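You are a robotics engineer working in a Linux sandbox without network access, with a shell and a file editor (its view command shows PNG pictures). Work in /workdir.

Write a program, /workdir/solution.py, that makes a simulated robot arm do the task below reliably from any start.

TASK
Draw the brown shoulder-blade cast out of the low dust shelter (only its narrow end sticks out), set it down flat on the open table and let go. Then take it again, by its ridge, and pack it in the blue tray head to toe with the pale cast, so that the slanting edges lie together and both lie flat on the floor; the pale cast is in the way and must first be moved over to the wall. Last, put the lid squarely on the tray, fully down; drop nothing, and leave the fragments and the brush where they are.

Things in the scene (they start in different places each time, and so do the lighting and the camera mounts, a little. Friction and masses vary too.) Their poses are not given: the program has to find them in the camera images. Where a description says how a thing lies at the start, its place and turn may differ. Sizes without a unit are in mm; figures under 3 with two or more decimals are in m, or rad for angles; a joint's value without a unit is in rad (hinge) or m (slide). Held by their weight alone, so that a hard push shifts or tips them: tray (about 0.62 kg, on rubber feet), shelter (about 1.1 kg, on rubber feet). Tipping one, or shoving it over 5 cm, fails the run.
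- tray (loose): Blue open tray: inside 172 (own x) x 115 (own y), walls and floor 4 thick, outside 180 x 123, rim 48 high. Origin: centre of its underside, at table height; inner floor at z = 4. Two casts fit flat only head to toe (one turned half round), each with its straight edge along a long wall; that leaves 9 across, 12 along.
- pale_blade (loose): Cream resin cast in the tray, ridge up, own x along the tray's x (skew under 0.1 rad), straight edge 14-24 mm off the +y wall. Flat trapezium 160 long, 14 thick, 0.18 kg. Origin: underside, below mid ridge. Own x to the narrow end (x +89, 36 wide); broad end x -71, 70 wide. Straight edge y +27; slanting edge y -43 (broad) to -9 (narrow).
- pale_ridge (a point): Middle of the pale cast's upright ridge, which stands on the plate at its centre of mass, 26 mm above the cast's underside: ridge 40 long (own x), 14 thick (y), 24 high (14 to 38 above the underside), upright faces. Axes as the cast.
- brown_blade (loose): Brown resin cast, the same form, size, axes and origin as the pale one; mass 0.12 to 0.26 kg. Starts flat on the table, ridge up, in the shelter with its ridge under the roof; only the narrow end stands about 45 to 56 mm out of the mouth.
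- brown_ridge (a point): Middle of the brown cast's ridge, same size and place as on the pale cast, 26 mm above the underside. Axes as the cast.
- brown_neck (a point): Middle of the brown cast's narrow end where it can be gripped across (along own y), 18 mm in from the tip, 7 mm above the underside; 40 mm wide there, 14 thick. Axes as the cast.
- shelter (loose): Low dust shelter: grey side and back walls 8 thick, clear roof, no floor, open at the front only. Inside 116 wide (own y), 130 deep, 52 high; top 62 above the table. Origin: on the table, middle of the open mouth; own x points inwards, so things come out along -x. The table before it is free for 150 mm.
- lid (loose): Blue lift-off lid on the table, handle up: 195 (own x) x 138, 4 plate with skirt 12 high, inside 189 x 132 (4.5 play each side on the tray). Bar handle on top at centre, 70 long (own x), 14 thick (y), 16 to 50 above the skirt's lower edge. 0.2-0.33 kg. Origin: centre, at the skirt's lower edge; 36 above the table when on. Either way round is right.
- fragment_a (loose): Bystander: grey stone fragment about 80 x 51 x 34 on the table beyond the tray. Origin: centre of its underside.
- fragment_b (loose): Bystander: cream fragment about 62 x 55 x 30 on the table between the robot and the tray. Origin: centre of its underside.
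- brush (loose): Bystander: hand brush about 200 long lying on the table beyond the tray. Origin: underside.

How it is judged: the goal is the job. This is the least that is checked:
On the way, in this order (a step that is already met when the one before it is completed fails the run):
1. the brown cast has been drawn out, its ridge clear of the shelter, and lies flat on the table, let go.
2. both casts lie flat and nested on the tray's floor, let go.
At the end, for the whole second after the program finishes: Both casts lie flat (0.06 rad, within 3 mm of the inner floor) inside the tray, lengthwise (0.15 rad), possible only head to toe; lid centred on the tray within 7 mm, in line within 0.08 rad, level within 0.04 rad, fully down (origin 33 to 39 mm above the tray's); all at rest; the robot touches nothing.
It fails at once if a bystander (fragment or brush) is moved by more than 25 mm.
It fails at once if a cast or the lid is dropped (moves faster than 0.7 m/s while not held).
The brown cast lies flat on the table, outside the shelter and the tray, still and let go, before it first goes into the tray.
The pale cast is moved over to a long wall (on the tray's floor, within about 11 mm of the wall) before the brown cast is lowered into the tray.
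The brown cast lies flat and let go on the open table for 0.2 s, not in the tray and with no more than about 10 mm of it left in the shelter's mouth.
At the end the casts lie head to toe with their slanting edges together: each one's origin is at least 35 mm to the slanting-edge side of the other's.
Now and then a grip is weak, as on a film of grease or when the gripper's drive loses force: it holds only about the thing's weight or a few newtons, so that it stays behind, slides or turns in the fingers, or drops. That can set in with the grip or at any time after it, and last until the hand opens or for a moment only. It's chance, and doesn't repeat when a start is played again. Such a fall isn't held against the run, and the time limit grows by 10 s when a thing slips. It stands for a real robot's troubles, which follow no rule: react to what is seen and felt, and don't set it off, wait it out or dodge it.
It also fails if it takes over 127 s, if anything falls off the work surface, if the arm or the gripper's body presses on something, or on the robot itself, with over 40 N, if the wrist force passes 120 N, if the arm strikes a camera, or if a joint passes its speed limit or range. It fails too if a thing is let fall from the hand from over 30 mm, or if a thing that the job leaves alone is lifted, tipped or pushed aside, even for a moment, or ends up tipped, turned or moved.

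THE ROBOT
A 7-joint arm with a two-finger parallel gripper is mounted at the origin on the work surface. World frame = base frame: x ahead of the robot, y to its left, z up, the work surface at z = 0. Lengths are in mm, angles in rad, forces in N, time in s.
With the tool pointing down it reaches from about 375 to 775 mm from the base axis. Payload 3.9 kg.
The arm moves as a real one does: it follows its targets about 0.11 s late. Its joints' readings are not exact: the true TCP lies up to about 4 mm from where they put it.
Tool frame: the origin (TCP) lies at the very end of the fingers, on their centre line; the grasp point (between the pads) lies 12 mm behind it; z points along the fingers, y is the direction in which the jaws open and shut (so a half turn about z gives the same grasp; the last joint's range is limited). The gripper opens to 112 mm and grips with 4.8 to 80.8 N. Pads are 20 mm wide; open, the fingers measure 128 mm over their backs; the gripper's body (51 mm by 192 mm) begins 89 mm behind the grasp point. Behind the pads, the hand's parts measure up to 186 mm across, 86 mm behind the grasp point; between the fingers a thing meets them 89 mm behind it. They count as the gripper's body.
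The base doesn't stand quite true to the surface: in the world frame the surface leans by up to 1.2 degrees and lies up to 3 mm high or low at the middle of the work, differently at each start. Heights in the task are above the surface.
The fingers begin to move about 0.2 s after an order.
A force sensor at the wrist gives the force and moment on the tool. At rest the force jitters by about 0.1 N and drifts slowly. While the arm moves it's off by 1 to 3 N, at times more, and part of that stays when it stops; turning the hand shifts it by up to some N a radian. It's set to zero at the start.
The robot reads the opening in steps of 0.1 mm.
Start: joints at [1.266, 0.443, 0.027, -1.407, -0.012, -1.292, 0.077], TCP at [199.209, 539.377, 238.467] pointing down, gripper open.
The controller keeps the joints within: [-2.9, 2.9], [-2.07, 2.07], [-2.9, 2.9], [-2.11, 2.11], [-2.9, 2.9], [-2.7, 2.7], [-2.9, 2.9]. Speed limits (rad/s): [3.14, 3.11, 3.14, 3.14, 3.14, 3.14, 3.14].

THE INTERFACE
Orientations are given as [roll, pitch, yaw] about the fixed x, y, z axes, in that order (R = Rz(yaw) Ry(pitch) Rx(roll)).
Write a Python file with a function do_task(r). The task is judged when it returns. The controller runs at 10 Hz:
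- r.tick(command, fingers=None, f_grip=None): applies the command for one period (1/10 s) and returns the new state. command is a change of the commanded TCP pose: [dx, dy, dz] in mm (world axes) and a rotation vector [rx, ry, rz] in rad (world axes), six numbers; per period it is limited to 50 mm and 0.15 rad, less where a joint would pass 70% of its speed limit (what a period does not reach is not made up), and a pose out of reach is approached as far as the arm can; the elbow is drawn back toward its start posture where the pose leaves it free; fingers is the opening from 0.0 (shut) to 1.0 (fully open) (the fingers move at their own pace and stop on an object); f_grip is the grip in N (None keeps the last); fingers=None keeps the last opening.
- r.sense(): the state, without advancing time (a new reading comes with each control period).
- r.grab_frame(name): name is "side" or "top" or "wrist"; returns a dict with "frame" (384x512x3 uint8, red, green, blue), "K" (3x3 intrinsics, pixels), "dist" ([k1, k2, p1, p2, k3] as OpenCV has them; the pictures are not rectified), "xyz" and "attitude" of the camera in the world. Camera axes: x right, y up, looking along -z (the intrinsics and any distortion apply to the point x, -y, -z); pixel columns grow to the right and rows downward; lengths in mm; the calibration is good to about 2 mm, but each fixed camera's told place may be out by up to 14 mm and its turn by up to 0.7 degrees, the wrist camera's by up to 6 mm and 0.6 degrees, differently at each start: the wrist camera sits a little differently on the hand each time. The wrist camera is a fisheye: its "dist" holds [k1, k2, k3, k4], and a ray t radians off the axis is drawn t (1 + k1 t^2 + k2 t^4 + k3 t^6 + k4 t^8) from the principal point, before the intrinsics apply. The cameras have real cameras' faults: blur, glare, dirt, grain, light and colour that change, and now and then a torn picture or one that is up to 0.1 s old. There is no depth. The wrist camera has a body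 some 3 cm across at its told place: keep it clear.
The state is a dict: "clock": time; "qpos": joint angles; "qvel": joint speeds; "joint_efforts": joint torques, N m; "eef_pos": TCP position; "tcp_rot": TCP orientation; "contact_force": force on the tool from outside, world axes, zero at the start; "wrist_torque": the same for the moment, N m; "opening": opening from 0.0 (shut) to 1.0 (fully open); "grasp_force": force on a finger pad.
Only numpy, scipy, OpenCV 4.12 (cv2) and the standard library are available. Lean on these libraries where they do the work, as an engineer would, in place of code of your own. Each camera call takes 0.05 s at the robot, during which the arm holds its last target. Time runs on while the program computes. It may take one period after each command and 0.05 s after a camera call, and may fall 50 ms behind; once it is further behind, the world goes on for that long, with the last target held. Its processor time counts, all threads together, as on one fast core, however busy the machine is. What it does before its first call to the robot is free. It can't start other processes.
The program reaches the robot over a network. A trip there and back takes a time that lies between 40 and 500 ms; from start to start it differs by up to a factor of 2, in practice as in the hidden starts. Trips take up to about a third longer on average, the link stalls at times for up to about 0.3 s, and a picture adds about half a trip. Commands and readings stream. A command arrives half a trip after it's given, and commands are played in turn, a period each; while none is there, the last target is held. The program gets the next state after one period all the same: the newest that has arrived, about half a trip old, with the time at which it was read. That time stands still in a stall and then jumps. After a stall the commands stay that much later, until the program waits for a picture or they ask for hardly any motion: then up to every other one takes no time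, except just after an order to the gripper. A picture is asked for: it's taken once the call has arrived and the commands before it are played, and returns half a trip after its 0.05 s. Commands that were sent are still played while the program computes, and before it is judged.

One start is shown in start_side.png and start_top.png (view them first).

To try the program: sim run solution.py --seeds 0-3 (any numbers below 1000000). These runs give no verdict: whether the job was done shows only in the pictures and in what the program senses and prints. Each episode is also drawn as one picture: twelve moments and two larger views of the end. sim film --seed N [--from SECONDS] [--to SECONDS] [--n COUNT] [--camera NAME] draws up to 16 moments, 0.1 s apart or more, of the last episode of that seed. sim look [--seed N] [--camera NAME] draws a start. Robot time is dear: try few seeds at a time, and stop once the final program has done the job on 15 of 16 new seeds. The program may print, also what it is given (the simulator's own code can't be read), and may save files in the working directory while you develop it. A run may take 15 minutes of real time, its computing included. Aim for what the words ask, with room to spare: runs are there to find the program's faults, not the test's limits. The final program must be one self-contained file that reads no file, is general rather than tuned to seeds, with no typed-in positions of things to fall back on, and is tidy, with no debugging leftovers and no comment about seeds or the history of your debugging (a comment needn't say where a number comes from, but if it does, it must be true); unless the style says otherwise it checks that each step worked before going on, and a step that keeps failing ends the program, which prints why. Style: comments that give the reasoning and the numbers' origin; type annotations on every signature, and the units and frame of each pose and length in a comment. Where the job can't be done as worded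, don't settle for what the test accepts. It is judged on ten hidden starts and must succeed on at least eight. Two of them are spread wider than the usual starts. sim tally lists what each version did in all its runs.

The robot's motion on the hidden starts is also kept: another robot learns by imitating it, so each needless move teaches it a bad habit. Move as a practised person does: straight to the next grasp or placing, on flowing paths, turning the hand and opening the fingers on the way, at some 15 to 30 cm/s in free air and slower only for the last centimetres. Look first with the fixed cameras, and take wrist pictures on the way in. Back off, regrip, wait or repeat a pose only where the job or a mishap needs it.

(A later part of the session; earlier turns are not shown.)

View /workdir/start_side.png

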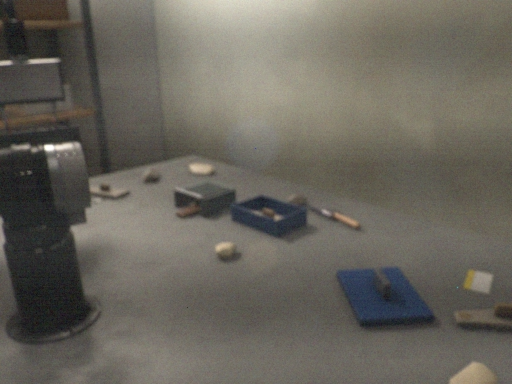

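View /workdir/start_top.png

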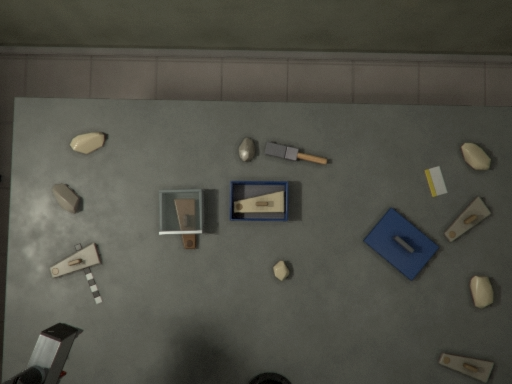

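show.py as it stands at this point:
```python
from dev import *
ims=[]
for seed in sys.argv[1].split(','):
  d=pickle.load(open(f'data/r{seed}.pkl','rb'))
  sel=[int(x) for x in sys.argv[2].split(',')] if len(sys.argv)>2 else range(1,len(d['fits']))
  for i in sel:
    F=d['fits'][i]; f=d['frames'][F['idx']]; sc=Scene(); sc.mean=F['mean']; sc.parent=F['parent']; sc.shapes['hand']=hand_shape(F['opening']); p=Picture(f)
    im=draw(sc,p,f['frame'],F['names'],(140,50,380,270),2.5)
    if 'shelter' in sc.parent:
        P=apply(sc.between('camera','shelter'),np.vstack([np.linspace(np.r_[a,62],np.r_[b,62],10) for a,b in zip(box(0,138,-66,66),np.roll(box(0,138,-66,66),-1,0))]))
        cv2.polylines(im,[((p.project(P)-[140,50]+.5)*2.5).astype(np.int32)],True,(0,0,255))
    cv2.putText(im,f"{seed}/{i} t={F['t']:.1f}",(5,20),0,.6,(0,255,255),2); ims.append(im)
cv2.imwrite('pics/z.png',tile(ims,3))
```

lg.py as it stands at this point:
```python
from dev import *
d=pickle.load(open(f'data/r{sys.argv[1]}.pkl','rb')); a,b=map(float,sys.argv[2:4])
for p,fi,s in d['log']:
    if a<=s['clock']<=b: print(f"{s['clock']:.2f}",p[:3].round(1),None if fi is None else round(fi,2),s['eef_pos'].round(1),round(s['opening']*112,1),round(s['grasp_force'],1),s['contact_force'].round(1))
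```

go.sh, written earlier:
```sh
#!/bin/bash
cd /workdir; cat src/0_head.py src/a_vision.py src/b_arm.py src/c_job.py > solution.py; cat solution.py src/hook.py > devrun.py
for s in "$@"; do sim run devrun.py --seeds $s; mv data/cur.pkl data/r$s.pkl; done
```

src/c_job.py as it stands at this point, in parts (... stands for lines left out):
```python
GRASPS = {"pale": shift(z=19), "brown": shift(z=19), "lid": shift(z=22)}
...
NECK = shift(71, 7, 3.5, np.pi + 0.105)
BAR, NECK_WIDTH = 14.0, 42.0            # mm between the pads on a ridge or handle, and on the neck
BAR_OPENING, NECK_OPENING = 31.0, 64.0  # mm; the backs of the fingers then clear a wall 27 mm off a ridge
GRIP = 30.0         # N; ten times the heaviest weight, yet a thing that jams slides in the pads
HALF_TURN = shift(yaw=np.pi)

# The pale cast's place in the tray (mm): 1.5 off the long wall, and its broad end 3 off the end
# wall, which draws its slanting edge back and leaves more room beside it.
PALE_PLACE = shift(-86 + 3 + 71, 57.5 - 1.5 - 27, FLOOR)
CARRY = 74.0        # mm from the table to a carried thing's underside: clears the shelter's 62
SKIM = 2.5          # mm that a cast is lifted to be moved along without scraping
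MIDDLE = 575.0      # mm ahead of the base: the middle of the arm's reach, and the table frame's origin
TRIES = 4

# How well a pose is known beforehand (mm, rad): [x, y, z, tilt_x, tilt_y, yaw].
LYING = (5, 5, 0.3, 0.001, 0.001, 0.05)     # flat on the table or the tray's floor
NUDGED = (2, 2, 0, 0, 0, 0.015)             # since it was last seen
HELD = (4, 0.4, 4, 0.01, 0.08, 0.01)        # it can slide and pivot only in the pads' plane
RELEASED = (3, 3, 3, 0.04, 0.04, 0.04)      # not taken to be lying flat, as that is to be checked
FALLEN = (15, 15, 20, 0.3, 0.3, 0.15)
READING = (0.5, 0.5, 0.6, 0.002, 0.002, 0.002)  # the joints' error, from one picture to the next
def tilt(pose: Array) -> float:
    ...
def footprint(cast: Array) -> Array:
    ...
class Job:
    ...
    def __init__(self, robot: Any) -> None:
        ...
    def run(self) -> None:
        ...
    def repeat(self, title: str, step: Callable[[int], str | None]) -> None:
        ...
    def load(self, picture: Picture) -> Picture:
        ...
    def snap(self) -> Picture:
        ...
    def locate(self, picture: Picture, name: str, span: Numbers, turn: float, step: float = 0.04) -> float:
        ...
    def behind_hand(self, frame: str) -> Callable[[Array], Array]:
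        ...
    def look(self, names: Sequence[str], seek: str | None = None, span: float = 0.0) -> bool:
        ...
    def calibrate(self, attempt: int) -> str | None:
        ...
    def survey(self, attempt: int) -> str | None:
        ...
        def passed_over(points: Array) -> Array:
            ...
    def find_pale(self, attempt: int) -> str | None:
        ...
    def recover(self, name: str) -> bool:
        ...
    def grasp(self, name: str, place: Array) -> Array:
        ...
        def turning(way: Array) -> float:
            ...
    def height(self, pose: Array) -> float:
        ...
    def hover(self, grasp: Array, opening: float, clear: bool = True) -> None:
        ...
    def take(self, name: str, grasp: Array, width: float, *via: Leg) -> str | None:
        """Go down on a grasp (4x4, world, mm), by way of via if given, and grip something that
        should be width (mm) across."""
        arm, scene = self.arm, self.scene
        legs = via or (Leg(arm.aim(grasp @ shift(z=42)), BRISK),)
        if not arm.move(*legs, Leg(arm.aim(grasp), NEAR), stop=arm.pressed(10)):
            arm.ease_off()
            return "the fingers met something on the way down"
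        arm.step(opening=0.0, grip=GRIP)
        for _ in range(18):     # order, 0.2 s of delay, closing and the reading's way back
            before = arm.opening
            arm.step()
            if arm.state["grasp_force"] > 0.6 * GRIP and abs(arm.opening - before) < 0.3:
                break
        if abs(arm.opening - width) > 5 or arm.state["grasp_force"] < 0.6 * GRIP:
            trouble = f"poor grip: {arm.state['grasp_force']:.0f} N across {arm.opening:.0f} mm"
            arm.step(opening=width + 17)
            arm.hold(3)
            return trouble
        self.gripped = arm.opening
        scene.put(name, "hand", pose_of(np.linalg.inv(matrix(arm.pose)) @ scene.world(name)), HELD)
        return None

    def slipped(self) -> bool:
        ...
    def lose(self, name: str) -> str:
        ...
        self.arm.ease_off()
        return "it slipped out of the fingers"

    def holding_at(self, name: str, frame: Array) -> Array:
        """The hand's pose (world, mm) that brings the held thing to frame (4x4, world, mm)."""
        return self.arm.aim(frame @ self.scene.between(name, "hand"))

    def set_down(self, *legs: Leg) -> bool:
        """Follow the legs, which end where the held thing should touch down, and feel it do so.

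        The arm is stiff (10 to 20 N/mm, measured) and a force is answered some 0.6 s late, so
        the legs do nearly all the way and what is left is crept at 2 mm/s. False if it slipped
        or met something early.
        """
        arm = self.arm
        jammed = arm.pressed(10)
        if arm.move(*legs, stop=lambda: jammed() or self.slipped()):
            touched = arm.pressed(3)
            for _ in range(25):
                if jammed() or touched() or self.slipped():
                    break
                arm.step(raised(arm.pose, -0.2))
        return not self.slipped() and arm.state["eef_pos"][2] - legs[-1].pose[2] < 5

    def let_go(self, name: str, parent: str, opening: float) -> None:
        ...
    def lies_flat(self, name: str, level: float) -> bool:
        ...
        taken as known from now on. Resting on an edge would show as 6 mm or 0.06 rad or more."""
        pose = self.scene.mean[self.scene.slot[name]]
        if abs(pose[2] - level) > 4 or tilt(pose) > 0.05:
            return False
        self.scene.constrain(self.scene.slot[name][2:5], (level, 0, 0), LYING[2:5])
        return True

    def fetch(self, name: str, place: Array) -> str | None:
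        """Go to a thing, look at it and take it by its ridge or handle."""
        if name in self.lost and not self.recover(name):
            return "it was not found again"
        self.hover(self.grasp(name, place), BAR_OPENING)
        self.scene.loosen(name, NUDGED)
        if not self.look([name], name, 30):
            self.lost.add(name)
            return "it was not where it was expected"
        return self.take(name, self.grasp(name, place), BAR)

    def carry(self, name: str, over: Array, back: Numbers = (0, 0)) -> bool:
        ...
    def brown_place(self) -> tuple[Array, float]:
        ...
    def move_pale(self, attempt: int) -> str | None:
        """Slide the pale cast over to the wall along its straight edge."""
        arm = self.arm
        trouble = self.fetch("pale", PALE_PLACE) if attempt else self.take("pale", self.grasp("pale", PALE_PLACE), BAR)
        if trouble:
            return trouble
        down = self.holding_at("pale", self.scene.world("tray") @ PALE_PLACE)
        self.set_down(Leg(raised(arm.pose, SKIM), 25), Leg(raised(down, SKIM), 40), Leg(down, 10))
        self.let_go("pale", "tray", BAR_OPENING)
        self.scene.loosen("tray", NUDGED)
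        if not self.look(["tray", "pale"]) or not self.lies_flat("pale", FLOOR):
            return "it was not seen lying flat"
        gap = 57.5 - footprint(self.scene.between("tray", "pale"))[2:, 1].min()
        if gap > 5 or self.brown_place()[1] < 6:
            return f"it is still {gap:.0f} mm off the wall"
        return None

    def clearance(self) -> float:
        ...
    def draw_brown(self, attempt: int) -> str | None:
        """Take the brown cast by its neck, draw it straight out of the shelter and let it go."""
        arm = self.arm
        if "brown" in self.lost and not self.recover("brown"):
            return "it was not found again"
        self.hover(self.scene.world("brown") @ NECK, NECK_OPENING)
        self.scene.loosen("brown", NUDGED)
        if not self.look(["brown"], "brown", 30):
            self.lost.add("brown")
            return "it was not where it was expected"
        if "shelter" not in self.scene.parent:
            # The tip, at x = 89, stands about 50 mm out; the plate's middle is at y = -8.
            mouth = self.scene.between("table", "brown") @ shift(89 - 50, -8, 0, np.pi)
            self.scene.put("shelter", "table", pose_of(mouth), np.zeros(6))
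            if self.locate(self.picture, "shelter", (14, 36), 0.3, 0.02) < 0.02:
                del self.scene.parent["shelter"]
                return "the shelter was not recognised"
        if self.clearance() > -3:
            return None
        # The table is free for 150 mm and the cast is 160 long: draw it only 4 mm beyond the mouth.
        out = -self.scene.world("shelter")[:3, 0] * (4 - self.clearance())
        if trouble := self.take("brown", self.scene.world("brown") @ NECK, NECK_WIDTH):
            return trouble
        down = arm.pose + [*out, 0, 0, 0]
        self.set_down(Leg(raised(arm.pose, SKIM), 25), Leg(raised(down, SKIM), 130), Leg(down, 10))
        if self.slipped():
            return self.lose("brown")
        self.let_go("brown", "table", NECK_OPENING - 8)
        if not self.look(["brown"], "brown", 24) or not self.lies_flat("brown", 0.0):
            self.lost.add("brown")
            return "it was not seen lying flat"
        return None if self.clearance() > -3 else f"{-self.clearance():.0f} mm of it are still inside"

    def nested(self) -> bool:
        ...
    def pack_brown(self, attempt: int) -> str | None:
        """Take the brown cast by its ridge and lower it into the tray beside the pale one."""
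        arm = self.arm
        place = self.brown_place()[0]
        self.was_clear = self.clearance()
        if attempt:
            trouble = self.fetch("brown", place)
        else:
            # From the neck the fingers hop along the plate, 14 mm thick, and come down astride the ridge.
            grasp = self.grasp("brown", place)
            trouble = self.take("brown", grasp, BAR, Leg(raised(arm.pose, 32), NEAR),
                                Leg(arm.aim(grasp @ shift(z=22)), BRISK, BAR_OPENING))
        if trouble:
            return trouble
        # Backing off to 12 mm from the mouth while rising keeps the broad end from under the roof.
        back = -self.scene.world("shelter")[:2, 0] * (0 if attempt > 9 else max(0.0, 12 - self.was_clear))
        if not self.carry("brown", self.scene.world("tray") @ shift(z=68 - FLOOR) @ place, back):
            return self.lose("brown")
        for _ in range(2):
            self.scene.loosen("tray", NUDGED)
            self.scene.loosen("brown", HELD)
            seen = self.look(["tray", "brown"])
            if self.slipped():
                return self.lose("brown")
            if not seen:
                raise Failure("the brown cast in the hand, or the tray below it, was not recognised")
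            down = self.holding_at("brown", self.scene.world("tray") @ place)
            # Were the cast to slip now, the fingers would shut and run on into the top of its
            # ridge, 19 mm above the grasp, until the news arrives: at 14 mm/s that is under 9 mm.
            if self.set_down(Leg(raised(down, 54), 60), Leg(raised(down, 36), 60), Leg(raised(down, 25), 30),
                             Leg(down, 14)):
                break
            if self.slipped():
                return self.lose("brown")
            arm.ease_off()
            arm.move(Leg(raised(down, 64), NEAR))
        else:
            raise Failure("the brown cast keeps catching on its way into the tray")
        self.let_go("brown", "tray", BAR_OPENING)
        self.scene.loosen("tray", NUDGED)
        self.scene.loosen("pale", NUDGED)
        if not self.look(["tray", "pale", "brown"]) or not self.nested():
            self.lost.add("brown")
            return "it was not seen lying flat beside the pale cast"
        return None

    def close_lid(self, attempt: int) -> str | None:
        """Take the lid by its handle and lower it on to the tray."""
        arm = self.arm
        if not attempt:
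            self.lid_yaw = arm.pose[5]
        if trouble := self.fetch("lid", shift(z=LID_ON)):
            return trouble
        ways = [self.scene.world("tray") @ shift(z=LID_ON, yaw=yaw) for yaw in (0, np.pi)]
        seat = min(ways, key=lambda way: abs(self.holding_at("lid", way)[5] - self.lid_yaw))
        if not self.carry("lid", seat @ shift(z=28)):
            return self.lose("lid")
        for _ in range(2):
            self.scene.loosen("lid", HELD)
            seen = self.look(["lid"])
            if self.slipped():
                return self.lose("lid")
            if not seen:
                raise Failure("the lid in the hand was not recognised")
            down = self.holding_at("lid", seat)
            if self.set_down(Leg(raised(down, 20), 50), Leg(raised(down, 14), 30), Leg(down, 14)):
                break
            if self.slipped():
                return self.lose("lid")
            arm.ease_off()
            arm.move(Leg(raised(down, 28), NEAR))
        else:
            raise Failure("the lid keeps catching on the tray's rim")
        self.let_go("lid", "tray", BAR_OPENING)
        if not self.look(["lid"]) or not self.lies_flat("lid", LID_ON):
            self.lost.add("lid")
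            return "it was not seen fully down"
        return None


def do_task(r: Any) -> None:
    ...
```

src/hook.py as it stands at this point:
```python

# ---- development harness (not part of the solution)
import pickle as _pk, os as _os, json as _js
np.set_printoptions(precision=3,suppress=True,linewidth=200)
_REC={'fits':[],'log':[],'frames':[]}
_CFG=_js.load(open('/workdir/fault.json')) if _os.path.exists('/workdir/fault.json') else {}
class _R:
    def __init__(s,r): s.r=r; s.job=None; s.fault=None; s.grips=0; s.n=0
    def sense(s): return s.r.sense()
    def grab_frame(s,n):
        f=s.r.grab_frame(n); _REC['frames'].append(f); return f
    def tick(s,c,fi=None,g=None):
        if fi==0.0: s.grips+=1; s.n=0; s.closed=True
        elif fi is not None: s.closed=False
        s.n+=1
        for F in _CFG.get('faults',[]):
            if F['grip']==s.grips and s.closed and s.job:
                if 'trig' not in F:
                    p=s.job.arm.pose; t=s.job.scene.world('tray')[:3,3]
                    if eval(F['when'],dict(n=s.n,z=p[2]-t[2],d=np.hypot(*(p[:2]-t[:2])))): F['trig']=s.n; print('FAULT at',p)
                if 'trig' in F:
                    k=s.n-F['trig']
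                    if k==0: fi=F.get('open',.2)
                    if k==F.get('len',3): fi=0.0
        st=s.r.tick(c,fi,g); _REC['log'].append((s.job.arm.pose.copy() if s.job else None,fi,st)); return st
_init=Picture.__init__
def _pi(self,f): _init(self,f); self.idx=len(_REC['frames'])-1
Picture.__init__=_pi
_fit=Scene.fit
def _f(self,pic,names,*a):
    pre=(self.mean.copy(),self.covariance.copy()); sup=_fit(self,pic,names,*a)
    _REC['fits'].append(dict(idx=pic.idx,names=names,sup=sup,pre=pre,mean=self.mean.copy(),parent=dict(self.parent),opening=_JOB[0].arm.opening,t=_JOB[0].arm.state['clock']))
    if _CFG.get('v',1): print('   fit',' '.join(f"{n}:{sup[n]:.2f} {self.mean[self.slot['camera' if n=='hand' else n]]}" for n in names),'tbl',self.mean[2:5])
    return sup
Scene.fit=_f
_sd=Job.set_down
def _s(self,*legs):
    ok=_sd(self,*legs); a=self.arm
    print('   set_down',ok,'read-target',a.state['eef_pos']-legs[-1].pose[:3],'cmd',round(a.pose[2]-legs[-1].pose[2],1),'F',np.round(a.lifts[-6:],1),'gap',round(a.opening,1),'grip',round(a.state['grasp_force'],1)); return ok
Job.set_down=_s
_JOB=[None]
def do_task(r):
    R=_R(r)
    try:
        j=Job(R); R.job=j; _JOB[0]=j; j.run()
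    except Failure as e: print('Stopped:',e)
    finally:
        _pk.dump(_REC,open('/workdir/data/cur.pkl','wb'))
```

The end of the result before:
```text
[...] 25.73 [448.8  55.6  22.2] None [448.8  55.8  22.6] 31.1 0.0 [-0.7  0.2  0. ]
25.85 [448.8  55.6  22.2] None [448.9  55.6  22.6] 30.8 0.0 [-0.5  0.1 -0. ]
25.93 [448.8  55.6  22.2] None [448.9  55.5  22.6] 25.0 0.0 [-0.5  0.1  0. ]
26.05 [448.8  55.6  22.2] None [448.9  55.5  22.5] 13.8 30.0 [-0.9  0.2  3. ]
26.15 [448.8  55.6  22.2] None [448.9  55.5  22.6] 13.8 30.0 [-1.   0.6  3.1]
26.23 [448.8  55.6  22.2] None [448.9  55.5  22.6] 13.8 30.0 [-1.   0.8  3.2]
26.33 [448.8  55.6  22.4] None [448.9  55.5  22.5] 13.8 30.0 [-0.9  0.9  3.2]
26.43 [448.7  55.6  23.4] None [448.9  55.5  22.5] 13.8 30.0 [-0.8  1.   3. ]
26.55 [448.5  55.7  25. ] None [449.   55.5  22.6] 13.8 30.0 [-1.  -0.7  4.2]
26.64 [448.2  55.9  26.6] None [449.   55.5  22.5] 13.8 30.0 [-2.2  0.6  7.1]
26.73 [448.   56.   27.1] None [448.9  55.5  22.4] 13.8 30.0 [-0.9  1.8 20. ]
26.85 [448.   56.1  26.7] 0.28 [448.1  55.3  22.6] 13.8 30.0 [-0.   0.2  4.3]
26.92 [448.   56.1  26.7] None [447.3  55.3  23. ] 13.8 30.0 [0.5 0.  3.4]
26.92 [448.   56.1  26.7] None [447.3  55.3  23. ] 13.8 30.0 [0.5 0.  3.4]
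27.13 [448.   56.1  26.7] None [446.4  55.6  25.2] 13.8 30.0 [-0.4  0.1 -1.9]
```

```bash
cd /workdir; python3 - <<'E'
s=open('src/c_job.py').read()
s=s.replace("SKIM = 2.5          # mm that a cast is lifted to be moved along without scraping","SKIM = 6.0          # mm that a cast is lifted to move it along; the arm's friction swallows 2.5")
a=s.index("    def set_down("); b=s.index("    def fetch(")
s=s[:a]+'''    def set_down(self, *legs: Leg, jam: float = np.inf) -> bool:
        """Follow the legs, which end where the held thing should touch down, and feel it do so.

        The arm is stiff (10 to 20 N/mm, measured) and a force is answered some 0.6 s late, so
        the legs do nearly all the way and what is left is crept at 3 mm/s. False if the thing
        slipped out, or met something with jam (N) well above its place.
        """
        arm = self.arm
        jammed = arm.pressed(jam)
        if arm.move(*legs, stop=lambda: jammed() or self.slipped()):
            touched = arm.pressed(2.5)
            for _ in range(22):
                if jammed() or touched() or self.slipped():
                    break
                arm.step(raised(arm.pose, -0.3))
        return not self.slipped() and arm.state["eef_pos"][2] - legs[-1].pose[2] < 5

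    def let_go(self, name: str, parent: str, level: float, opening: float) -> None:
        """Open the fingers to opening (mm); the thing should then lie at level (mm) in parent's frame."""
        placed = hand_of(self.arm.state) @ self.scene.between("hand", name)
        pose = pose_of(np.linalg.inv(self.scene.world(parent)) @ placed)
        self.scene.put(name, parent, [pose[0], pose[1], level, 0, 0, pose[5]], LYING)
        self.arm.ease_off(opening)
        self.arm.hold(2)    # the fingers start 0.2 s after the order

'''+s[b:]
s=s.replace('''            before = arm.opening
            arm.step()
            if arm.state["grasp_force"] > 0.6 * GRIP and abs(arm.opening - before) < 0.3:''','''            arm.step()
            if arm.state["grasp_force"] > 0.6 * GRIP:''')
s=s.replace('''Leg(raised(arm.pose, SKIM), 25), Leg(raised(down, SKIM), 40), Leg(down, 10))
        self.let_go("pale", "tray", BAR_OPENING)''','''Leg(raised(arm.pose, SKIM), 40), Leg(raised(down, SKIM), 45), Leg(down, 20))
        self.let_go("pale", "tray", FLOOR, BAR_OPENING)''')
s=s.replace('''if not self.look(["tray", "pale"]) or not self.lies_flat("pale", FLOOR):''','''if not self.look(["tray", "pale"], "pale", 10):''')
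s=s.replace('''Leg(raised(arm.pose, SKIM), 25), Leg(raised(down, SKIM), 130), Leg(down, 10))''','''Leg(raised(arm.pose, SKIM), 40), Leg(raised(down, SKIM), 150), Leg(down, 20))''')
s=s.replace('self.let_go("brown", "table", NECK','self.let_go("brown", "table", 0.0, NECK').replace(' or not self.lies_flat("brown", 0.0)','')
s=s.replace("Leg(down, 14)):\n                break","Leg(down, 14), jam=10):\n                break")
s=s.replace('self.let_go("brown", "tray", BAR','self.let_go("brown", "tray", FLOOR, BAR').replace('self.let_go("lid", "tray", BAR_OPENING)','self.let_go("lid", "tray", LID_ON, BAR_OPENING)\n        self.scene.loosen("lid", RELEASED)')
s=s.replace(''' or not self.lies_flat("lid", LID_ON)''','')
open('src/c_job.py','w').write(s)
s=open('src/hook.py').read()
s=s.replace("def _s(self,*legs):\n    ok=_sd(self,*legs)","def _s(self,*legs,**k):\n    ok=_sd(self,*legs,**k)")
open('src/hook.py','w').write(s)
E
./go.sh 0; python3 show.py 0
```

View /workdir/pics/z.png

```text
seed 0: ran (64.48 s, 1.38 s of it while the program computed)
  peaks (forces smoothed over 0.04 s; joint_speed as a share of its limit): {'wrist_N': 31.51, 'joint_speed': 0.34}
  printed:
       fit hand:0.97 [ 75.574  14.182 189.43   -0.004   0.239  -1.576] tbl [0. 0. 0.]
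      0.9 s  calibrating the wrist camera: done
      0.9 s  finding the things: done
       fit tray:1.00 [-96.208  58.977   0.036  -0.      0.      1.273] pale:1.00 [-11.265  14.306   4.003  -0.      0.      0.044] tbl [ 1.615 -0.     0.005]
      4.4 s  finding the pale cast: done
       set_down True read-target [ 0.223 -0.032 -0.095] cmd -2.1 F [-1.9 -1.5 -1.5 -1.6 -1.6  2.4] gap 13.8 grip 30.0
       fit tray:1.00 [-95.719  58.831   0.037  -0.     -0.      1.271] pale:0.39 [-4.079 28.284  3.926  0.     0.     0.01 ] tbl [ 1.665 -0.001  0.004]
       fit tray:1.00 [-95.75   58.837   0.038  -0.     -0.      1.27 ] pale:0.49 [-4.596 28.527  3.926  0.     0.    -0.004] tbl [ 1.687 -0.001  0.004]
     10.1 s  moving the pale cast to the wall: it was not seen lying flat
       fit pale:0.99 [-12.358  27.993   3.954   0.     -0.      0.   ] tbl [ 1.665 -0.001  0.005]
       set_down True read-target [ 0.461 -0.039  0.236] cmd -2.1 F [-1.9 -1.9 -1.8 -1.8 -1.9  5.4] gap 13.8 grip 30.0
       fit tray:1.00 [-95.752  58.814   0.04   -0.     -0.      1.271] pale:0.33 [-5.382 28.445  3.916  0.     0.     0.016] tbl [ 1.801 -0.001  0.004]
       fit tray:1.00 [-95.734  58.793   0.04   -0.     -0.      1.272] pale:0.39 [-5.531 28.912  3.914  0.     0.    -0.001] tbl [ 1.797 -0.001  0.004]
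     17.3 s  moving the pale cast to the wall: it was not seen lying flat
       fit pale:0.99 [-11.477  27.378   3.975   0.      0.     -0.001] tbl [ 1.822 -0.001  0.005]
       set_down True read-target [ 0.55  -0.411  0.23 ] cmd -2.4 F [-1.8 -1.7 -1.8 -1.8 -1.7  9. ] gap 13.8 grip 30.0
       fit tray:1.00 [-95.924  58.853   0.042  -0.      0.      1.271] pale:0.46 [-7.174 28.725  3.927  0.     0.     0.002] tbl [ 1.885 -0.     0.005]
       fit tray:1.00 [-95.972  58.861   0.039  -0.      0.      1.27 ] pale:0.54 [-4.216 27.81   3.998 -0.     0.     0.011] tbl [1.731 0.001 0.006]
     24.7 s  moving the pale cast to the wall: it is still 3 mm off the wall
       fit pale:1.00 [-12.092  29.356   4.013  -0.      0.     -0.008] tbl [2.045 0.    0.007]
       set_down True read-target [0.292 0.046 0.283] cmd -2.1 F [-2.2 -2.1 -1.8 -1.5 -1.5 12.5] gap 13.8 grip 30.0
       fit tray:1.00 [-96.501  59.006   0.047  -0.      0.      1.267] pale:0.73 [-6.007 28.337  3.916  0.     0.     0.004] tbl [ 2.093 -0.     0.006]
     31.4 s  moving the pale cast to the wall: done
       fit brown:0.95 [  30.688 -281.691   -0.039    0.       0.      -3.138] tbl [1.138 0.006 0.013]
       set_down True read-target [ 0.024 -0.056 -4.024] cmd -5.7 F [-1.3 -1.1 -1.  -1.2 -1.1  1.1] gap 39.8 grip 29.9
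       fit brown:0.95 [ -82.515 -289.574   -0.048   -0.      -0.      -3.14 ] tbl [0.815 0.01  0.012]
     41.1 s  drawing the brown cast out: done
       fit tray:1.00 [-97.516  59.767   0.087  -0.      0.      1.267] brown:0.98 [ -0.421  -0.245 -20.214   0.001   0.007  -3.139] tbl [0.835 0.01  0.012]
       set_down True read-target [ 0.135 -0.062  0.309] cmd -1.5 F [-2.  -2.  -1.9 -0.4 -0.   0.8] gap 13.8 grip 30.0
       fit tray:1.00 [-96.73   59.855   0.086  -0.      0.      1.269] pale:0.64 [-3.429 28.074  3.865 -0.     0.     0.004] brown:1.00 [  7.459 -27.577   3.971   0.      0.      3.142] tbl [0.902 0.009 0.013]
     51.3 s  packing the brown cast: done
       fit lid:0.94 [ 62.199 305.807   0.064  -0.     -0.      0.473] tbl [1.47  0.01  0.009]
       fit lid:0.96 [  1.054  -0.28  -20.416  -0.001  -0.001  -0.   ] tbl [1.541 0.011 0.008]
       set_down True read-target [-0.269 -0.128  0.214] cmd -1.2 F [-2.5 -2.5 -2.6 -2.5 -2.4  0.3] gap 13.8 grip 30.0
       fit lid:0.94 [-0.26   0.246 36.151  0.001 -0.003  0.002] tbl [1.734 0.011 0.008]
     61.9 s  putting the lid on: done
seed 0 drawn, picture: /workdir/pics/film_28_0.png
1 run
```

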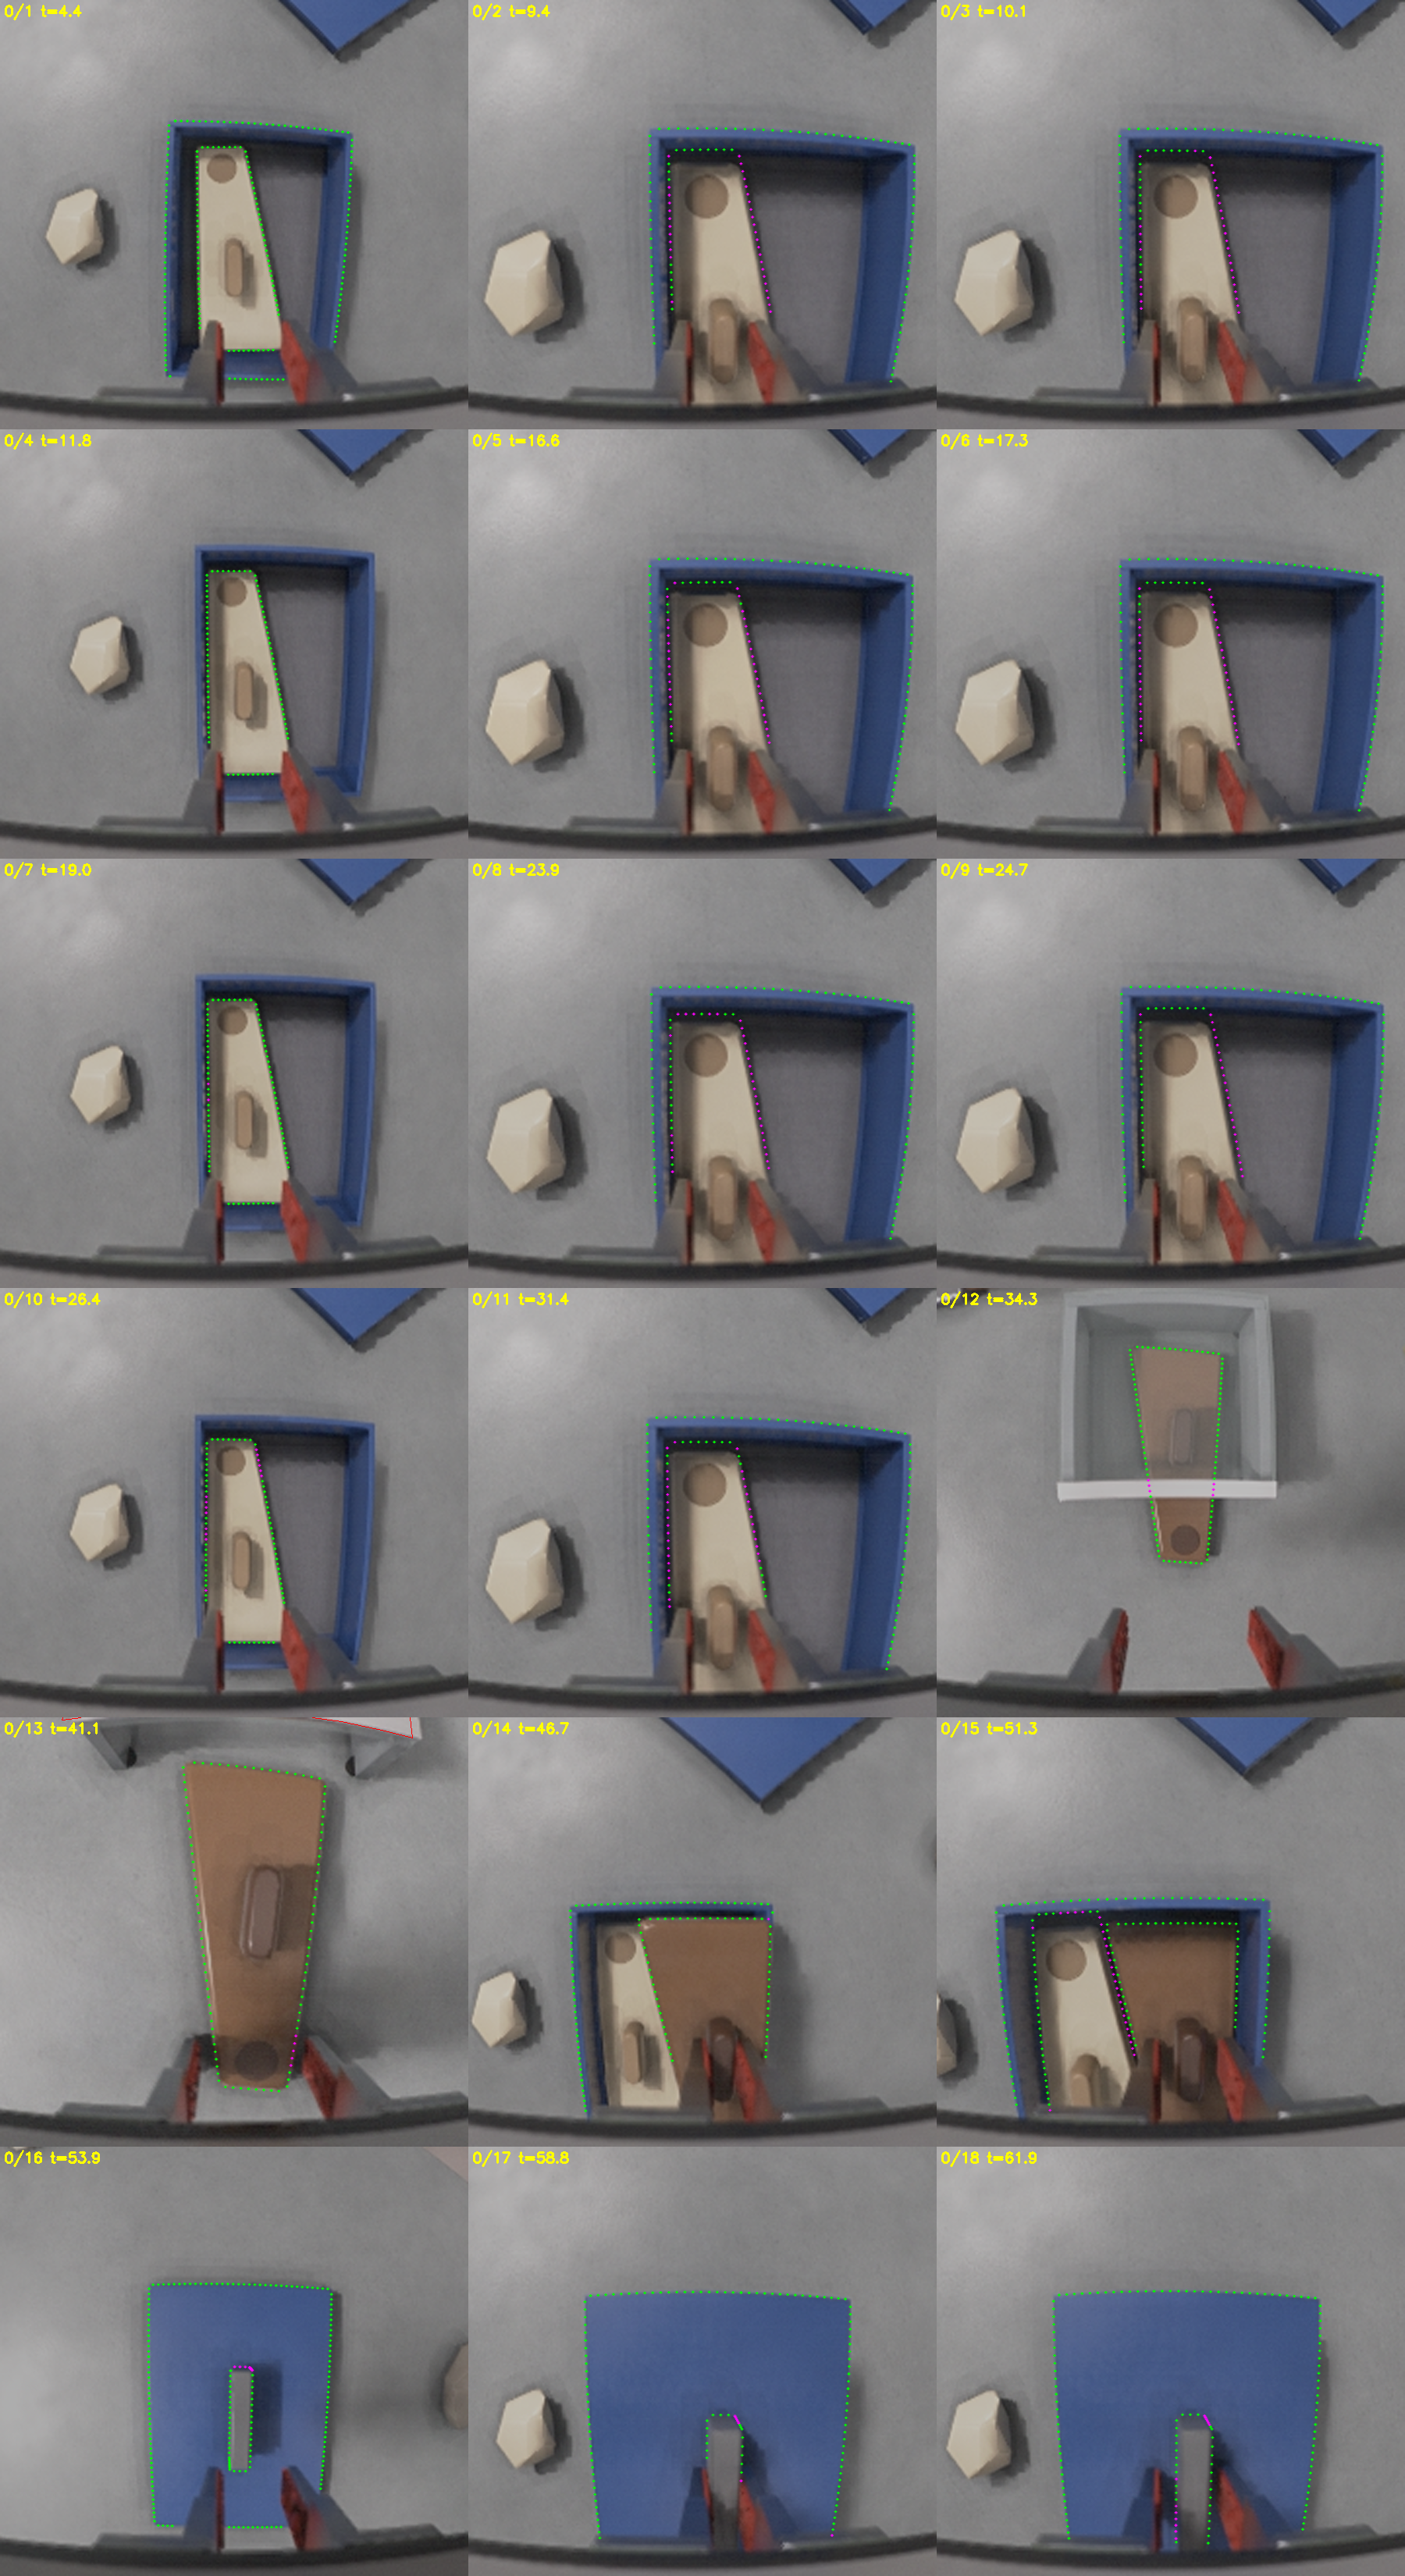

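```bash
cd /workdir; python3 lg.py 0 35.5 51
```

```text
35.59 [ 534.8 -289.    10.9] None [ 536.6 -289.9   32.7] 64.0 0.0 [ 6.4 -6.1 -0.1]
35.69 [ 534.8 -289.     6.2] None [ 537.9 -290.5   27.1] 64.0 0.0 [ 6.8 -5.6  0.1]
35.78 [ 534.8 -289.     3.9] None [ 536.8 -290.    20.5] 64.0 0.0 [ 6.7 -5.3 -0.5]
35.89 [ 534.8 -289.     3.3] 0.0 [ 535.8 -289.5   12.9] 64.0 0.0 [ 6.1 -5.8  0.2]
35.96 [ 534.8 -289.     3.3] None [ 535.4 -289.3    9.1] 64.0 0.0 [ 6.3 -5.6 -0. ]
36.09 [ 534.8 -289.     3.3] None [ 534.9 -289.2    4.6] 64.0 0.0 [ 6.3 -5.5 -0.2]
36.19 [ 534.8 -289.     3.3] None [ 534.8 -289.1    3.5] 64.0 0.0 [ 6.2 -5.6  0.2]
36.28 [ 534.8 -289.     3.3] None [ 534.5 -289.     2.6] 64.0 0.0 [ 6.3 -5.7 -0.1]
36.37 [ 534.8 -289.     3.3] None [ 534.1 -288.8    1.8] 60.5 0.0 [ 6.1 -5.8 -0.1]
36.48 [ 534.8 -289.     3.3] None [ 533.7 -288.7    0.9] 47.4 0.0 [ 6.4 -5.6 -0.1]
36.58 [ 534.8 -289.     3.3] None [ 533.5 -288.7    0.5] 39.8 29.8 [ 6.3 -5.6  1.3]
36.69 [ 534.8 -289.     3.3] None [ 533.6 -288.6    1.1] 39.8 29.8 [ 6.1 -5.5 -1.6]
36.78 [ 534.8 -289.     3.5] None [ 534.  -288.7    2. ] 39.8 29.8 [ 5.9 -5.4 -1.4]
36.88 [ 534.8 -289.     4.5] None [ 534.4 -288.8    2.8] 39.8 29.8 [ 6.1 -5.4 -1.3]
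36.99 [ 533.5 -289.1    6.3] None [ 534.6 -288.9    3.3] 39.8 29.8 [ 6.3 -5.5 -1.5]
37.08 [ 528.7 -289.4    8.1] None [ 534.7 -288.9    3.6] 39.8 29.8 [ 6.1 -5.6 -1.7]
37.19 [ 519.1 -290.     9.2] None [ 534.9 -289.1    4.5] 39.8 29.8 [ 6.6 -5.7 -1.7]
37.28 [ 505.9 -290.8    9.7] None [ 534.3 -289.3    5.9] 39.8 29.8 [ 7.1 -6.  -2.1]
37.38 [ 491.4 -291.8    9.8] None [ 530.  -289.     7.6] 39.8 29.8 [ 7.  -5.7 -1.5]
37.48 [ 477.  -292.7   10. ] None [ 521.9 -289.4    8.9] 39.8 29.8 [ 6.5 -6.2 -2.6]
37.59 [ 462.5 -293.6   10.2] None [ 509.1 -289.9    9.7] 39.8 29.8 [ 6.7 -5.7 -2.7]
37.66 [ 448.1 -294.5   10.4] None [ 500.1 -290.1    9.9] 39.8 29.8 [ 5.8 -6.1 -1.8]
37.79 [ 434.9 -295.4   10.4] None [ 481.7 -290.4   10.1] 39.8 29.8 [ 5.8 -5.5 -1.9]
37.89 [ 425.2 -296.     9.8] None [ 467.6 -291.    10.3] 39.8 29.8 [ 6.1 -5.7 -1.3]
37.98 [ 420.4 -296.3    8.5] None [ 454.3 -292.3   10.6] 39.8 29.8 [ 6.7 -5.6 -2.2]
38.09 [ 419.2 -296.4    6.9] None [ 439.5 -293.5   10.7] 39.8 29.8 [ 5.9 -5.7 -1.1]
38.17 [ 419.2 -296.4    5.6] None [ 430.4 -294.3   10.6] 39.8 29.8 [ 5.1 -5.7 -1.3]
38.27 [ 419.2 -296.4    4.9] None [ 423.1 -295.7    9.8] 39.8 29.8 [ 5.6 -5.3 -2.5]
38.36 [ 419.2 -296.4    4.7] None [ 420.5 -296.2    8.6] 39.8 29.8 [ 6.  -5.5 -2.1]
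38.48 [ 419.2 -296.4    4.4] None [ 419.7 -297.1    7.8] 39.8 29.8 [ 6.3 -5.5 -1.9]
38.57 [ 419.2 -296.4    4.1] None [ 419.7 -297.7    7.7] 39.8 29.8 [ 6.4 -5.3 -1.7]
38.67 [ 419.2 -296.4    3.8] None [ 419.3 -298.1    7.5] 39.8 29.8 [ 6.3 -5.4 -2.1]
38.78 [ 419.2 -296.4    3.5] None [ 419.4 -297.8    7.2] 39.8 29.8 [ 6.6 -5.7 -1.9]
38.88 [ 419.2 -296.4    3.2] None [ 420.  -297.1    6.6] 39.8 29.8 [ 6.1 -5.8 -1.8]
38.98 [ 419.2 -296.4    2.9] None [ 419.8 -296.8    5.6] 39.8 29.8 [ 6.6 -5.2 -1.7]
39.09 [ 419.2 -296.4    2.6] None [ 419.5 -296.7    4.5] 39.8 29.8 [ 6.3 -5.3 -1.6]
39.18 [ 419.2 -296.4    2.3] None [ 419.4 -296.6    4. ] 39.8 29.8 [ 6.  -5.3 -1.4]
39.27 [ 419.2 -296.4    2. ] None [ 419.3 -296.5    3.6] 39.8 29.8 [ 6.2 -5.4 -1.7]
39.39 [ 419.2 -296.4    1.7] None [ 419.3 -296.5    3.1] 39.8 29.8 [ 6.2 -5.4 -1.4]
39.49 [ 419.2 -296.4    1.4] None [ 419.2 -296.5    2.8] 39.8 29.8 [ 6.1 -5.6 -1.4]
39.58 [ 419.2 -296.4    1.1] None [ 419.3 -296.5    2.5] 39.8 29.8 [ 6.1 -5.5 -1.3]
39.69 [ 419.2 -296.4    0.8] None [ 419.3 -296.5    2.2] 39.8 29.8 [ 6.2 -5.5 -1.3]
39.79 [ 419.2 -296.4    0.5] None [ 419.2 -296.4    1.8] 39.8 29.8 [ 5.9 -5.6 -1.1]
39.89 [ 419.2 -296.4    0.2] None [ 419.2 -296.4    1.5] 39.8 29.8 [ 6.1 -5.5 -1. ]
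39.99 [ 419.2 -296.4   -0.1] None [ 419.2 -296.4    1.2] 39.8 29.8 [ 6.2 -5.4 -1.2]
40.08 [ 419.2 -296.4   -0.4] None [ 419.2 -296.4    1. ] 39.8 29.8 [ 5.8 -5.4 -1.1]
40.18 [ 419.2 -296.4   -0.7] None [ 419.2 -296.4    0.7] 39.8 29.9 [ 6.  -5.2  1.1]
40.28 [ 419.2 -296.4   -1. ] 0.5 [ 419.3 -296.5    0.7] 39.8 29.9 [ 5.4 -4.6  4.2]
40.40 [ 419.2 -296.4    0.7] None [ 419.4 -296.6    0.6] 39.8 29.9 [ 4.7 -4.4  7.2]
40.46 [ 419.2 -296.4    0.7] None [ 419.7 -296.8    0.6] 39.8 29.9 [ 4.9 -4.3  8.1]
40.58 [ 419.2 -296.4    0.7] None [ 419.7 -296.9    0.6] 39.8 29.9 [ 4.7 -3.4 15.3]
41.27 [ 419.2 -296.4    0.7] None [ 419.2 -296.5   -0. ] 56.0 0.0 [ 6.1 -5.3  0.1]
41.38 [ 419.2 -296.4    1.4] None [ 419.2 -296.5   -0. ] 56.0 0.0 [ 6.1 -5.3 -0. ]
41.47 [ 419.2 -296.4    4. ] None [ 419.2 -296.5   -0.1] 56.0 0.0 [ 6.1 -5.3  0.1]
41.59 [ 419.2 -296.4    9.4] None [ 419.2 -296.5   -0. ] 56.0 0.0 [ 6.1 -5.3  0. ]
41.68 [ 419.2 -296.4   16.7] 0.28 [ 418.8 -296.2    0.2] 56.0 0.0 [ 6.  -5.3 -0.4]
41.74 [ 420.4 -296.3   24.1] None [ 418.3 -296.1    1.3] 56.0 0.0 [ 6.4 -5.5 -0.3]
41.87 [ 425.4 -295.8   30. ] None [ 417.1 -295.3    6.4] 56.0 0.0 [ 6.  -5.7  0.1]
41.96 [ 435.2 -295.    33.6] None [ 416.1 -294.7   12.4] 56.0 0.0 [ 5.6 -5.9 -0.6]
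42.07 [ 448.7 -293.8   35.6] None [ 418.2 -295.8   21.4] 56.0 0.0 [ 6.7 -5.   0.3]
42.18 [ 463.5 -292.5   37. ] None [ 423.1 -297.7   29.5] 50.1 0.0 [ 6.1 -5.8  0.3]
42.28 [ 477.  -291.4   37.7] None [ 433.1 -297.9   35.8] 38.4 0.0 [ 6.2 -6.7  0.6]
42.37 [ 486.8 -290.5   36.3] None [ 445.  -297.4   40. ] 32.3 0.0 [ 6.4 -6.1  0.4]
42.46 [ 491.6 -290.    31.8] None [ 458.3 -296.    41.8] 31.2 0.0 [ 5.9 -6.6 -0.6]
42.56 [ 492.8 -289.8   25.9] None [ 472.4 -294.3   42.6] 31.1 0.0 [ 5.8 -6.3 -0. ]
42.68 [ 492.7 -289.8   21. ] None [ 486.1 -292.9   40.7] 31.1 0.0 [ 7.9 -6.2  0.7]
42.77 [ 492.7 -289.8   18.5] None [ 490.9 -291.4   35.7] 31.1 0.0 [ 7.8 -6.6 -0.1]
42.88 [ 492.7 -289.8   17.9] 0.0 [ 491.  -289.6   28.8] 31.1 0.0 [ 6.3 -5.8 -0.4]
42.95 [ 492.7 -289.8   17.9] None [ 492.7 -289.8   24.8] 31.1 0.0 [ 6.4 -6.2 -0.6]
43.07 [ 492.7 -289.8   17.9] None [ 494.9 -290.    21.2] 31.1 0.0 [ 6.6 -6.3  0.2]
43.17 [ 492.7 -289.8   17.9] None [ 495.  -289.2   19.5] 31.1 0.0 [ 6.7 -6.3 -0.1]
43.28 [ 492.7 -289.8   17.9] None [ 494.7 -288.3   18.8] 31.1 0.0 [ 6.3 -6.6  0.2]
43.37 [ 492.7 -289.8   17.9] None [ 494.5 -287.9   18.4] 27.6 0.0 [ 6.5 -6.1 -0.1]
43.47 [ 492.7 -289.8   17.9] None [ 493.8 -288.4   18.1] 16.5 0.0 [ 6.5 -6.4 -0.2]
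43.58 [ 492.7 -289.8   17.9] None [ 493.6 -288.9   18. ] 13.8 30.0 [ 6.3 -4.2 10.4]
43.68 [ 492.7 -289.8   17.9] None [ 493.6 -289.1   18. ] 13.8 30.0 [ 5.4 -3.1 16.3]
43.78 [ 492.5 -289.8   18.4] None [ 493.7 -289.3   18. ] 13.8 30.0 [ 4.6 -2.4 21. ]
43.88 [ 491.6 -289.8   20.5] None [ 493.7 -289.4   18. ] 13.8 30.0 [ 4.3 -2.  24.7]
43.88 [ 489.9 -289.9   24.7] None [ 493.7 -289.4   18. ] 13.8 30.0 [ 4.3 -2.  24.7]
44.08 [ 487.5 -290.1   30.4] None [ 493.8 -289.7   18. ] 13.8 30.0 [ 3.8 -1.2 30.1]
44.18 [ 485.1 -290.2   37.4] None [ 493.5 -289.7   18. ] 13.8 30.0 [ 9.1 -6.3  9.8]
44.28 [ 483.4 -290.3   46.5] None [ 491.5 -289.5   18.3] 13.8 30.0 [ 7.2 -6.2 -3.3]
44.36 [ 482.5 -290.4   58.4] None [ 488.9 -289.1   21.1] 13.8 30.0 [ 5.4 -6.1 -3.5]
44.48 [ 482.3 -290.4   72.4] None [ 486.3 -289.6   30.8] 13.8 30.0 [ 6.7 -5.9 -2.7]
44.58 [ 482.5 -288.2   85.9] None [ 484.7 -289.9   39.6] 13.8 30.0 [ 6.7 -6.4 -2.4]
44.69 [ 483.2 -279.2   95.4] None [ 481.  -289.    51.4] 13.8 30.0 [ 6.7 -6.8 -2.8]
44.77 [ 484.5 -261.2   99.7] None [ 479.6 -288.7   62. ] 13.8 30.0 [ 5.6 -6.1 -3.3]
44.88 [ 486.4 -236.5  100. ] None [ 480.6 -289.6   78. ] 13.8 30.0 [ 7.4 -6.8 -2. ]
44.97 [ 488.4 -209.6   99. ] None [ 480.5 -288.2   88.6] 13.8 30.0 [ 6.2 -7.4 -2.8]
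45.07 [ 490.4 -182.6   98.1] None [ 484.2 -279.6   98.5] 13.8 30.0 [ 7.2 -8.9 -0.3]
45.18 [ 492.4 -155.7   97.1] None [ 484.9 -253.4  101.8] 13.8 30.0 [ 5.8 -5.9 -1.7]
45.28 [ 494.5 -128.7   96.1] None [ 486.5 -226.6  101.5] 13.8 30.0 [ 5.2 -4.  -1.9]
45.35 [ 496.5 -101.8   95.2] None [ 488.1 -208.5  100.9] 13.8 30.0 [ 6.4 -4.9 -2.1]
45.48 [498.5 -74.8  94.2] None [ 490.7 -174.7   99.8] 13.8 30.0 [ 3.9 -3.8 -2.7]
45.56 [500.5 -47.9  93.2] None [ 492.5 -152.3   99. ] 13.8 30.0 [ 3.8 -4.7 -2.5]
45.69 [502.6 -20.9  92.2] None [ 495.3 -116.4   97.7] 13.8 30.0 [ 2.7 -2.2 -2.1]
45.77 [504.6   6.   91.3] None [497.  -94.   96.9] 13.8 30.0 [ 3.2 -1.7 -1.8]
45.86 [506.4  30.7  90.4] None [498.7 -71.5  96.1] 13.8 30.0 [ 3.5 -2.2 -2.3]
45.98 [507.8  48.7  89.7] None [501.3 -38.   95. ] 13.8 30.0 [ 2.6 -1.4 -3. ]
46.08 [508.5  57.7  89.4] None [503.4 -11.1  94. ] 13.8 30.0 [ 0.8 -1.  -2.2]
46.17 [508.6  59.9  89.3] None [505.3  12.8  93.9] 13.8 30.0 [ 1.2 -0.3 -1.7]
46.83 [508.6  59.9  89.3] None [508.6  59.5  89.8] 13.8 30.0 [-0.5  0.2 -2. ]
46.90 [508.6  60.   89. ] None [508.6  59.6  89.8] 13.8 30.0 [-0.3  0.2 -2. ]
47.00 [508.2  60.2  87.5] None [508.7  59.6  89.7] 13.8 30.0 [-0.4  0.3 -2. ]
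47.14 [507.7  60.6  84.5] None [508.7  59.7  89.6] 13.8 30.0 [-0.4  0.3 -1.8]
47.23 [507.2  60.9  79.9] None [508.7  59.9  89.4] 13.8 30.0 [-0.2  0.2 -2. ]
47.33 [506.9  61.2  74.4] None [508.7  60.1  88.1] 13.8 30.0 [-0.4  0.2 -1.7]
47.44 [506.8  61.2  68.9] None [509.9  60.9  85.9] 13.8 30.0 [-0.4  0.3 -1.6]
47.52 [506.8  61.2  63.9] None [510.8  61.5  82.9] 13.8 30.0 [ 0.1  0.3 -2. ]
47.60 [506.8  61.2  60.1] None [509.6  61.5  78.6] 13.8 30.0 [-0.4 -0.  -2. ]
47.74 [506.8  61.2  57.1] None [507.8  61.4  70. ] 13.8 30.0 [-0.4  0.6 -2. ]
47.84 [506.8  61.2  54.4] None [507.3  61.3  64.7] 13.8 30.0 [-0.2  0.6 -2.2]
47.92 [506.8  61.2  52.2] None [507.1  61.2  61.3] 13.8 30.0 [ 0.3  0.5 -2.4]
48.04 [506.8  61.2  50.3] None [507.   61.2  57.8] 13.8 30.0 [-0.1  0.4 -1.8]
48.12 [506.8  61.2  48.8] None [507.   61.2  55.7] 13.8 30.0 [-0.4  0.2 -2.4]
48.24 [506.8  61.2  47.4] None [506.9  61.2  53.1] 13.8 30.0 [-0.6 -0.1 -2.1]
48.32 [506.8  61.2  46. ] None [506.9  61.2  51.6] 13.8 30.0 [-0.6 -0.  -2. ]
48.42 [506.8  61.2  44.6] None [506.8  61.1  49.7] 13.8 30.0 [-0.2  0.3 -2.1]
48.54 [506.8  61.2  43.3] None [506.5  61.1  47.9] 13.8 30.0 [-0.7  0.2 -1.7]
48.63 [506.8  61.2  41.9] None [506.3  61.1  46.6] 13.8 30.0 [-0.3 -0.3 -1.9]
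48.74 [506.8  61.2  40.5] None [506.2  61.   45. ] 13.8 30.0 [-0.3  0.1 -2. ]
48.83 [506.8  61.2  39.1] None [505.9  61.   43.6] 13.8 30.0 [-0.5  0.2 -1.9]
48.92 [506.8  61.2  37.7] None [505.8  61.   42.4] 13.8 30.0 [-0.4  0.1 -2.1]
49.04 [506.8  61.2  36.3] None [505.7  61.   40.6] 13.8 30.0 [-0.1 -0.  -1.6]
49.14 [506.8  61.2  34.9] None [505.5  61.   39.2] 13.8 30.0 [-0.8  0.6 -1.7]
49.23 [506.8  61.2  33.5] None [505.5  60.9  37.9] 13.8 30.0 [-0.8  0.6 -1.9]
49.33 [506.8  61.2  32.1] None [505.5  60.9  36.5] 13.8 30.0 [-0.6  0.6 -1.8]
49.43 [506.8  61.2  30.8] None [506.2  61.1  35.4] 13.8 30.0 [-0.4  0.1 -1.7]
49.54 [506.8  61.2  29.4] None [506.5  61.1  34. ] 13.8 30.0 [-0.5  0.2 -1.8]
49.62 [506.8  61.2  28.1] None [506.6  61.1  32.9] 13.8 30.0 [-0.5  0.3 -2. ]
49.74 [506.8  61.2  27.2] None [506.7  61.1  31.3] 13.8 30.0 [-0.3  0.  -1.8]
49.81 [506.8  61.2  26.7] None [506.8  61.2  30.4] 13.8 30.0 [-0.3 -0.  -2. ]
49.94 [506.8  61.2  26.6] None [506.7  61.2  28.7] 13.8 30.0 [-0.4  0.3 -2. ]
50.03 [506.8  61.2  26.3] None [506.7  61.2  27.7] 13.8 30.0 [-0.3  0.2 -1.9]
50.15 [506.8  61.2  26. ] None [506.8  61.2  27.1] 13.8 30.0 [-0.5  0.5 -0.4]
50.23 [506.8  61.2  25.7] None [506.9  61.2  27.1] 13.8 30.0 [-0.6  0.4 -0. ]
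50.33 [506.8  61.2  25.4] None [506.9  61.2  26.9] 13.8 30.0 [-0.7  0.6  0.8]
50.43 [506.8  61.2  25.1] 0.28 [507.   61.2  26.6] 13.8 30.0 [-0.9  0.9  2.1]
50.52 [506.8  61.2  26.9] None [507.1  61.2  26.4] 13.8 30.0 [-1.2  0.9  3.5]
50.64 [506.8  61.2  26.9] None [507.1  61.2  26.3] 13.8 30.0 [-2.   1.1  8.2]
50.73 [506.8  61.2  26.9] None [507.2  61.1  26.3] 13.8 30.0 [-2.   0.9  7.9]
```

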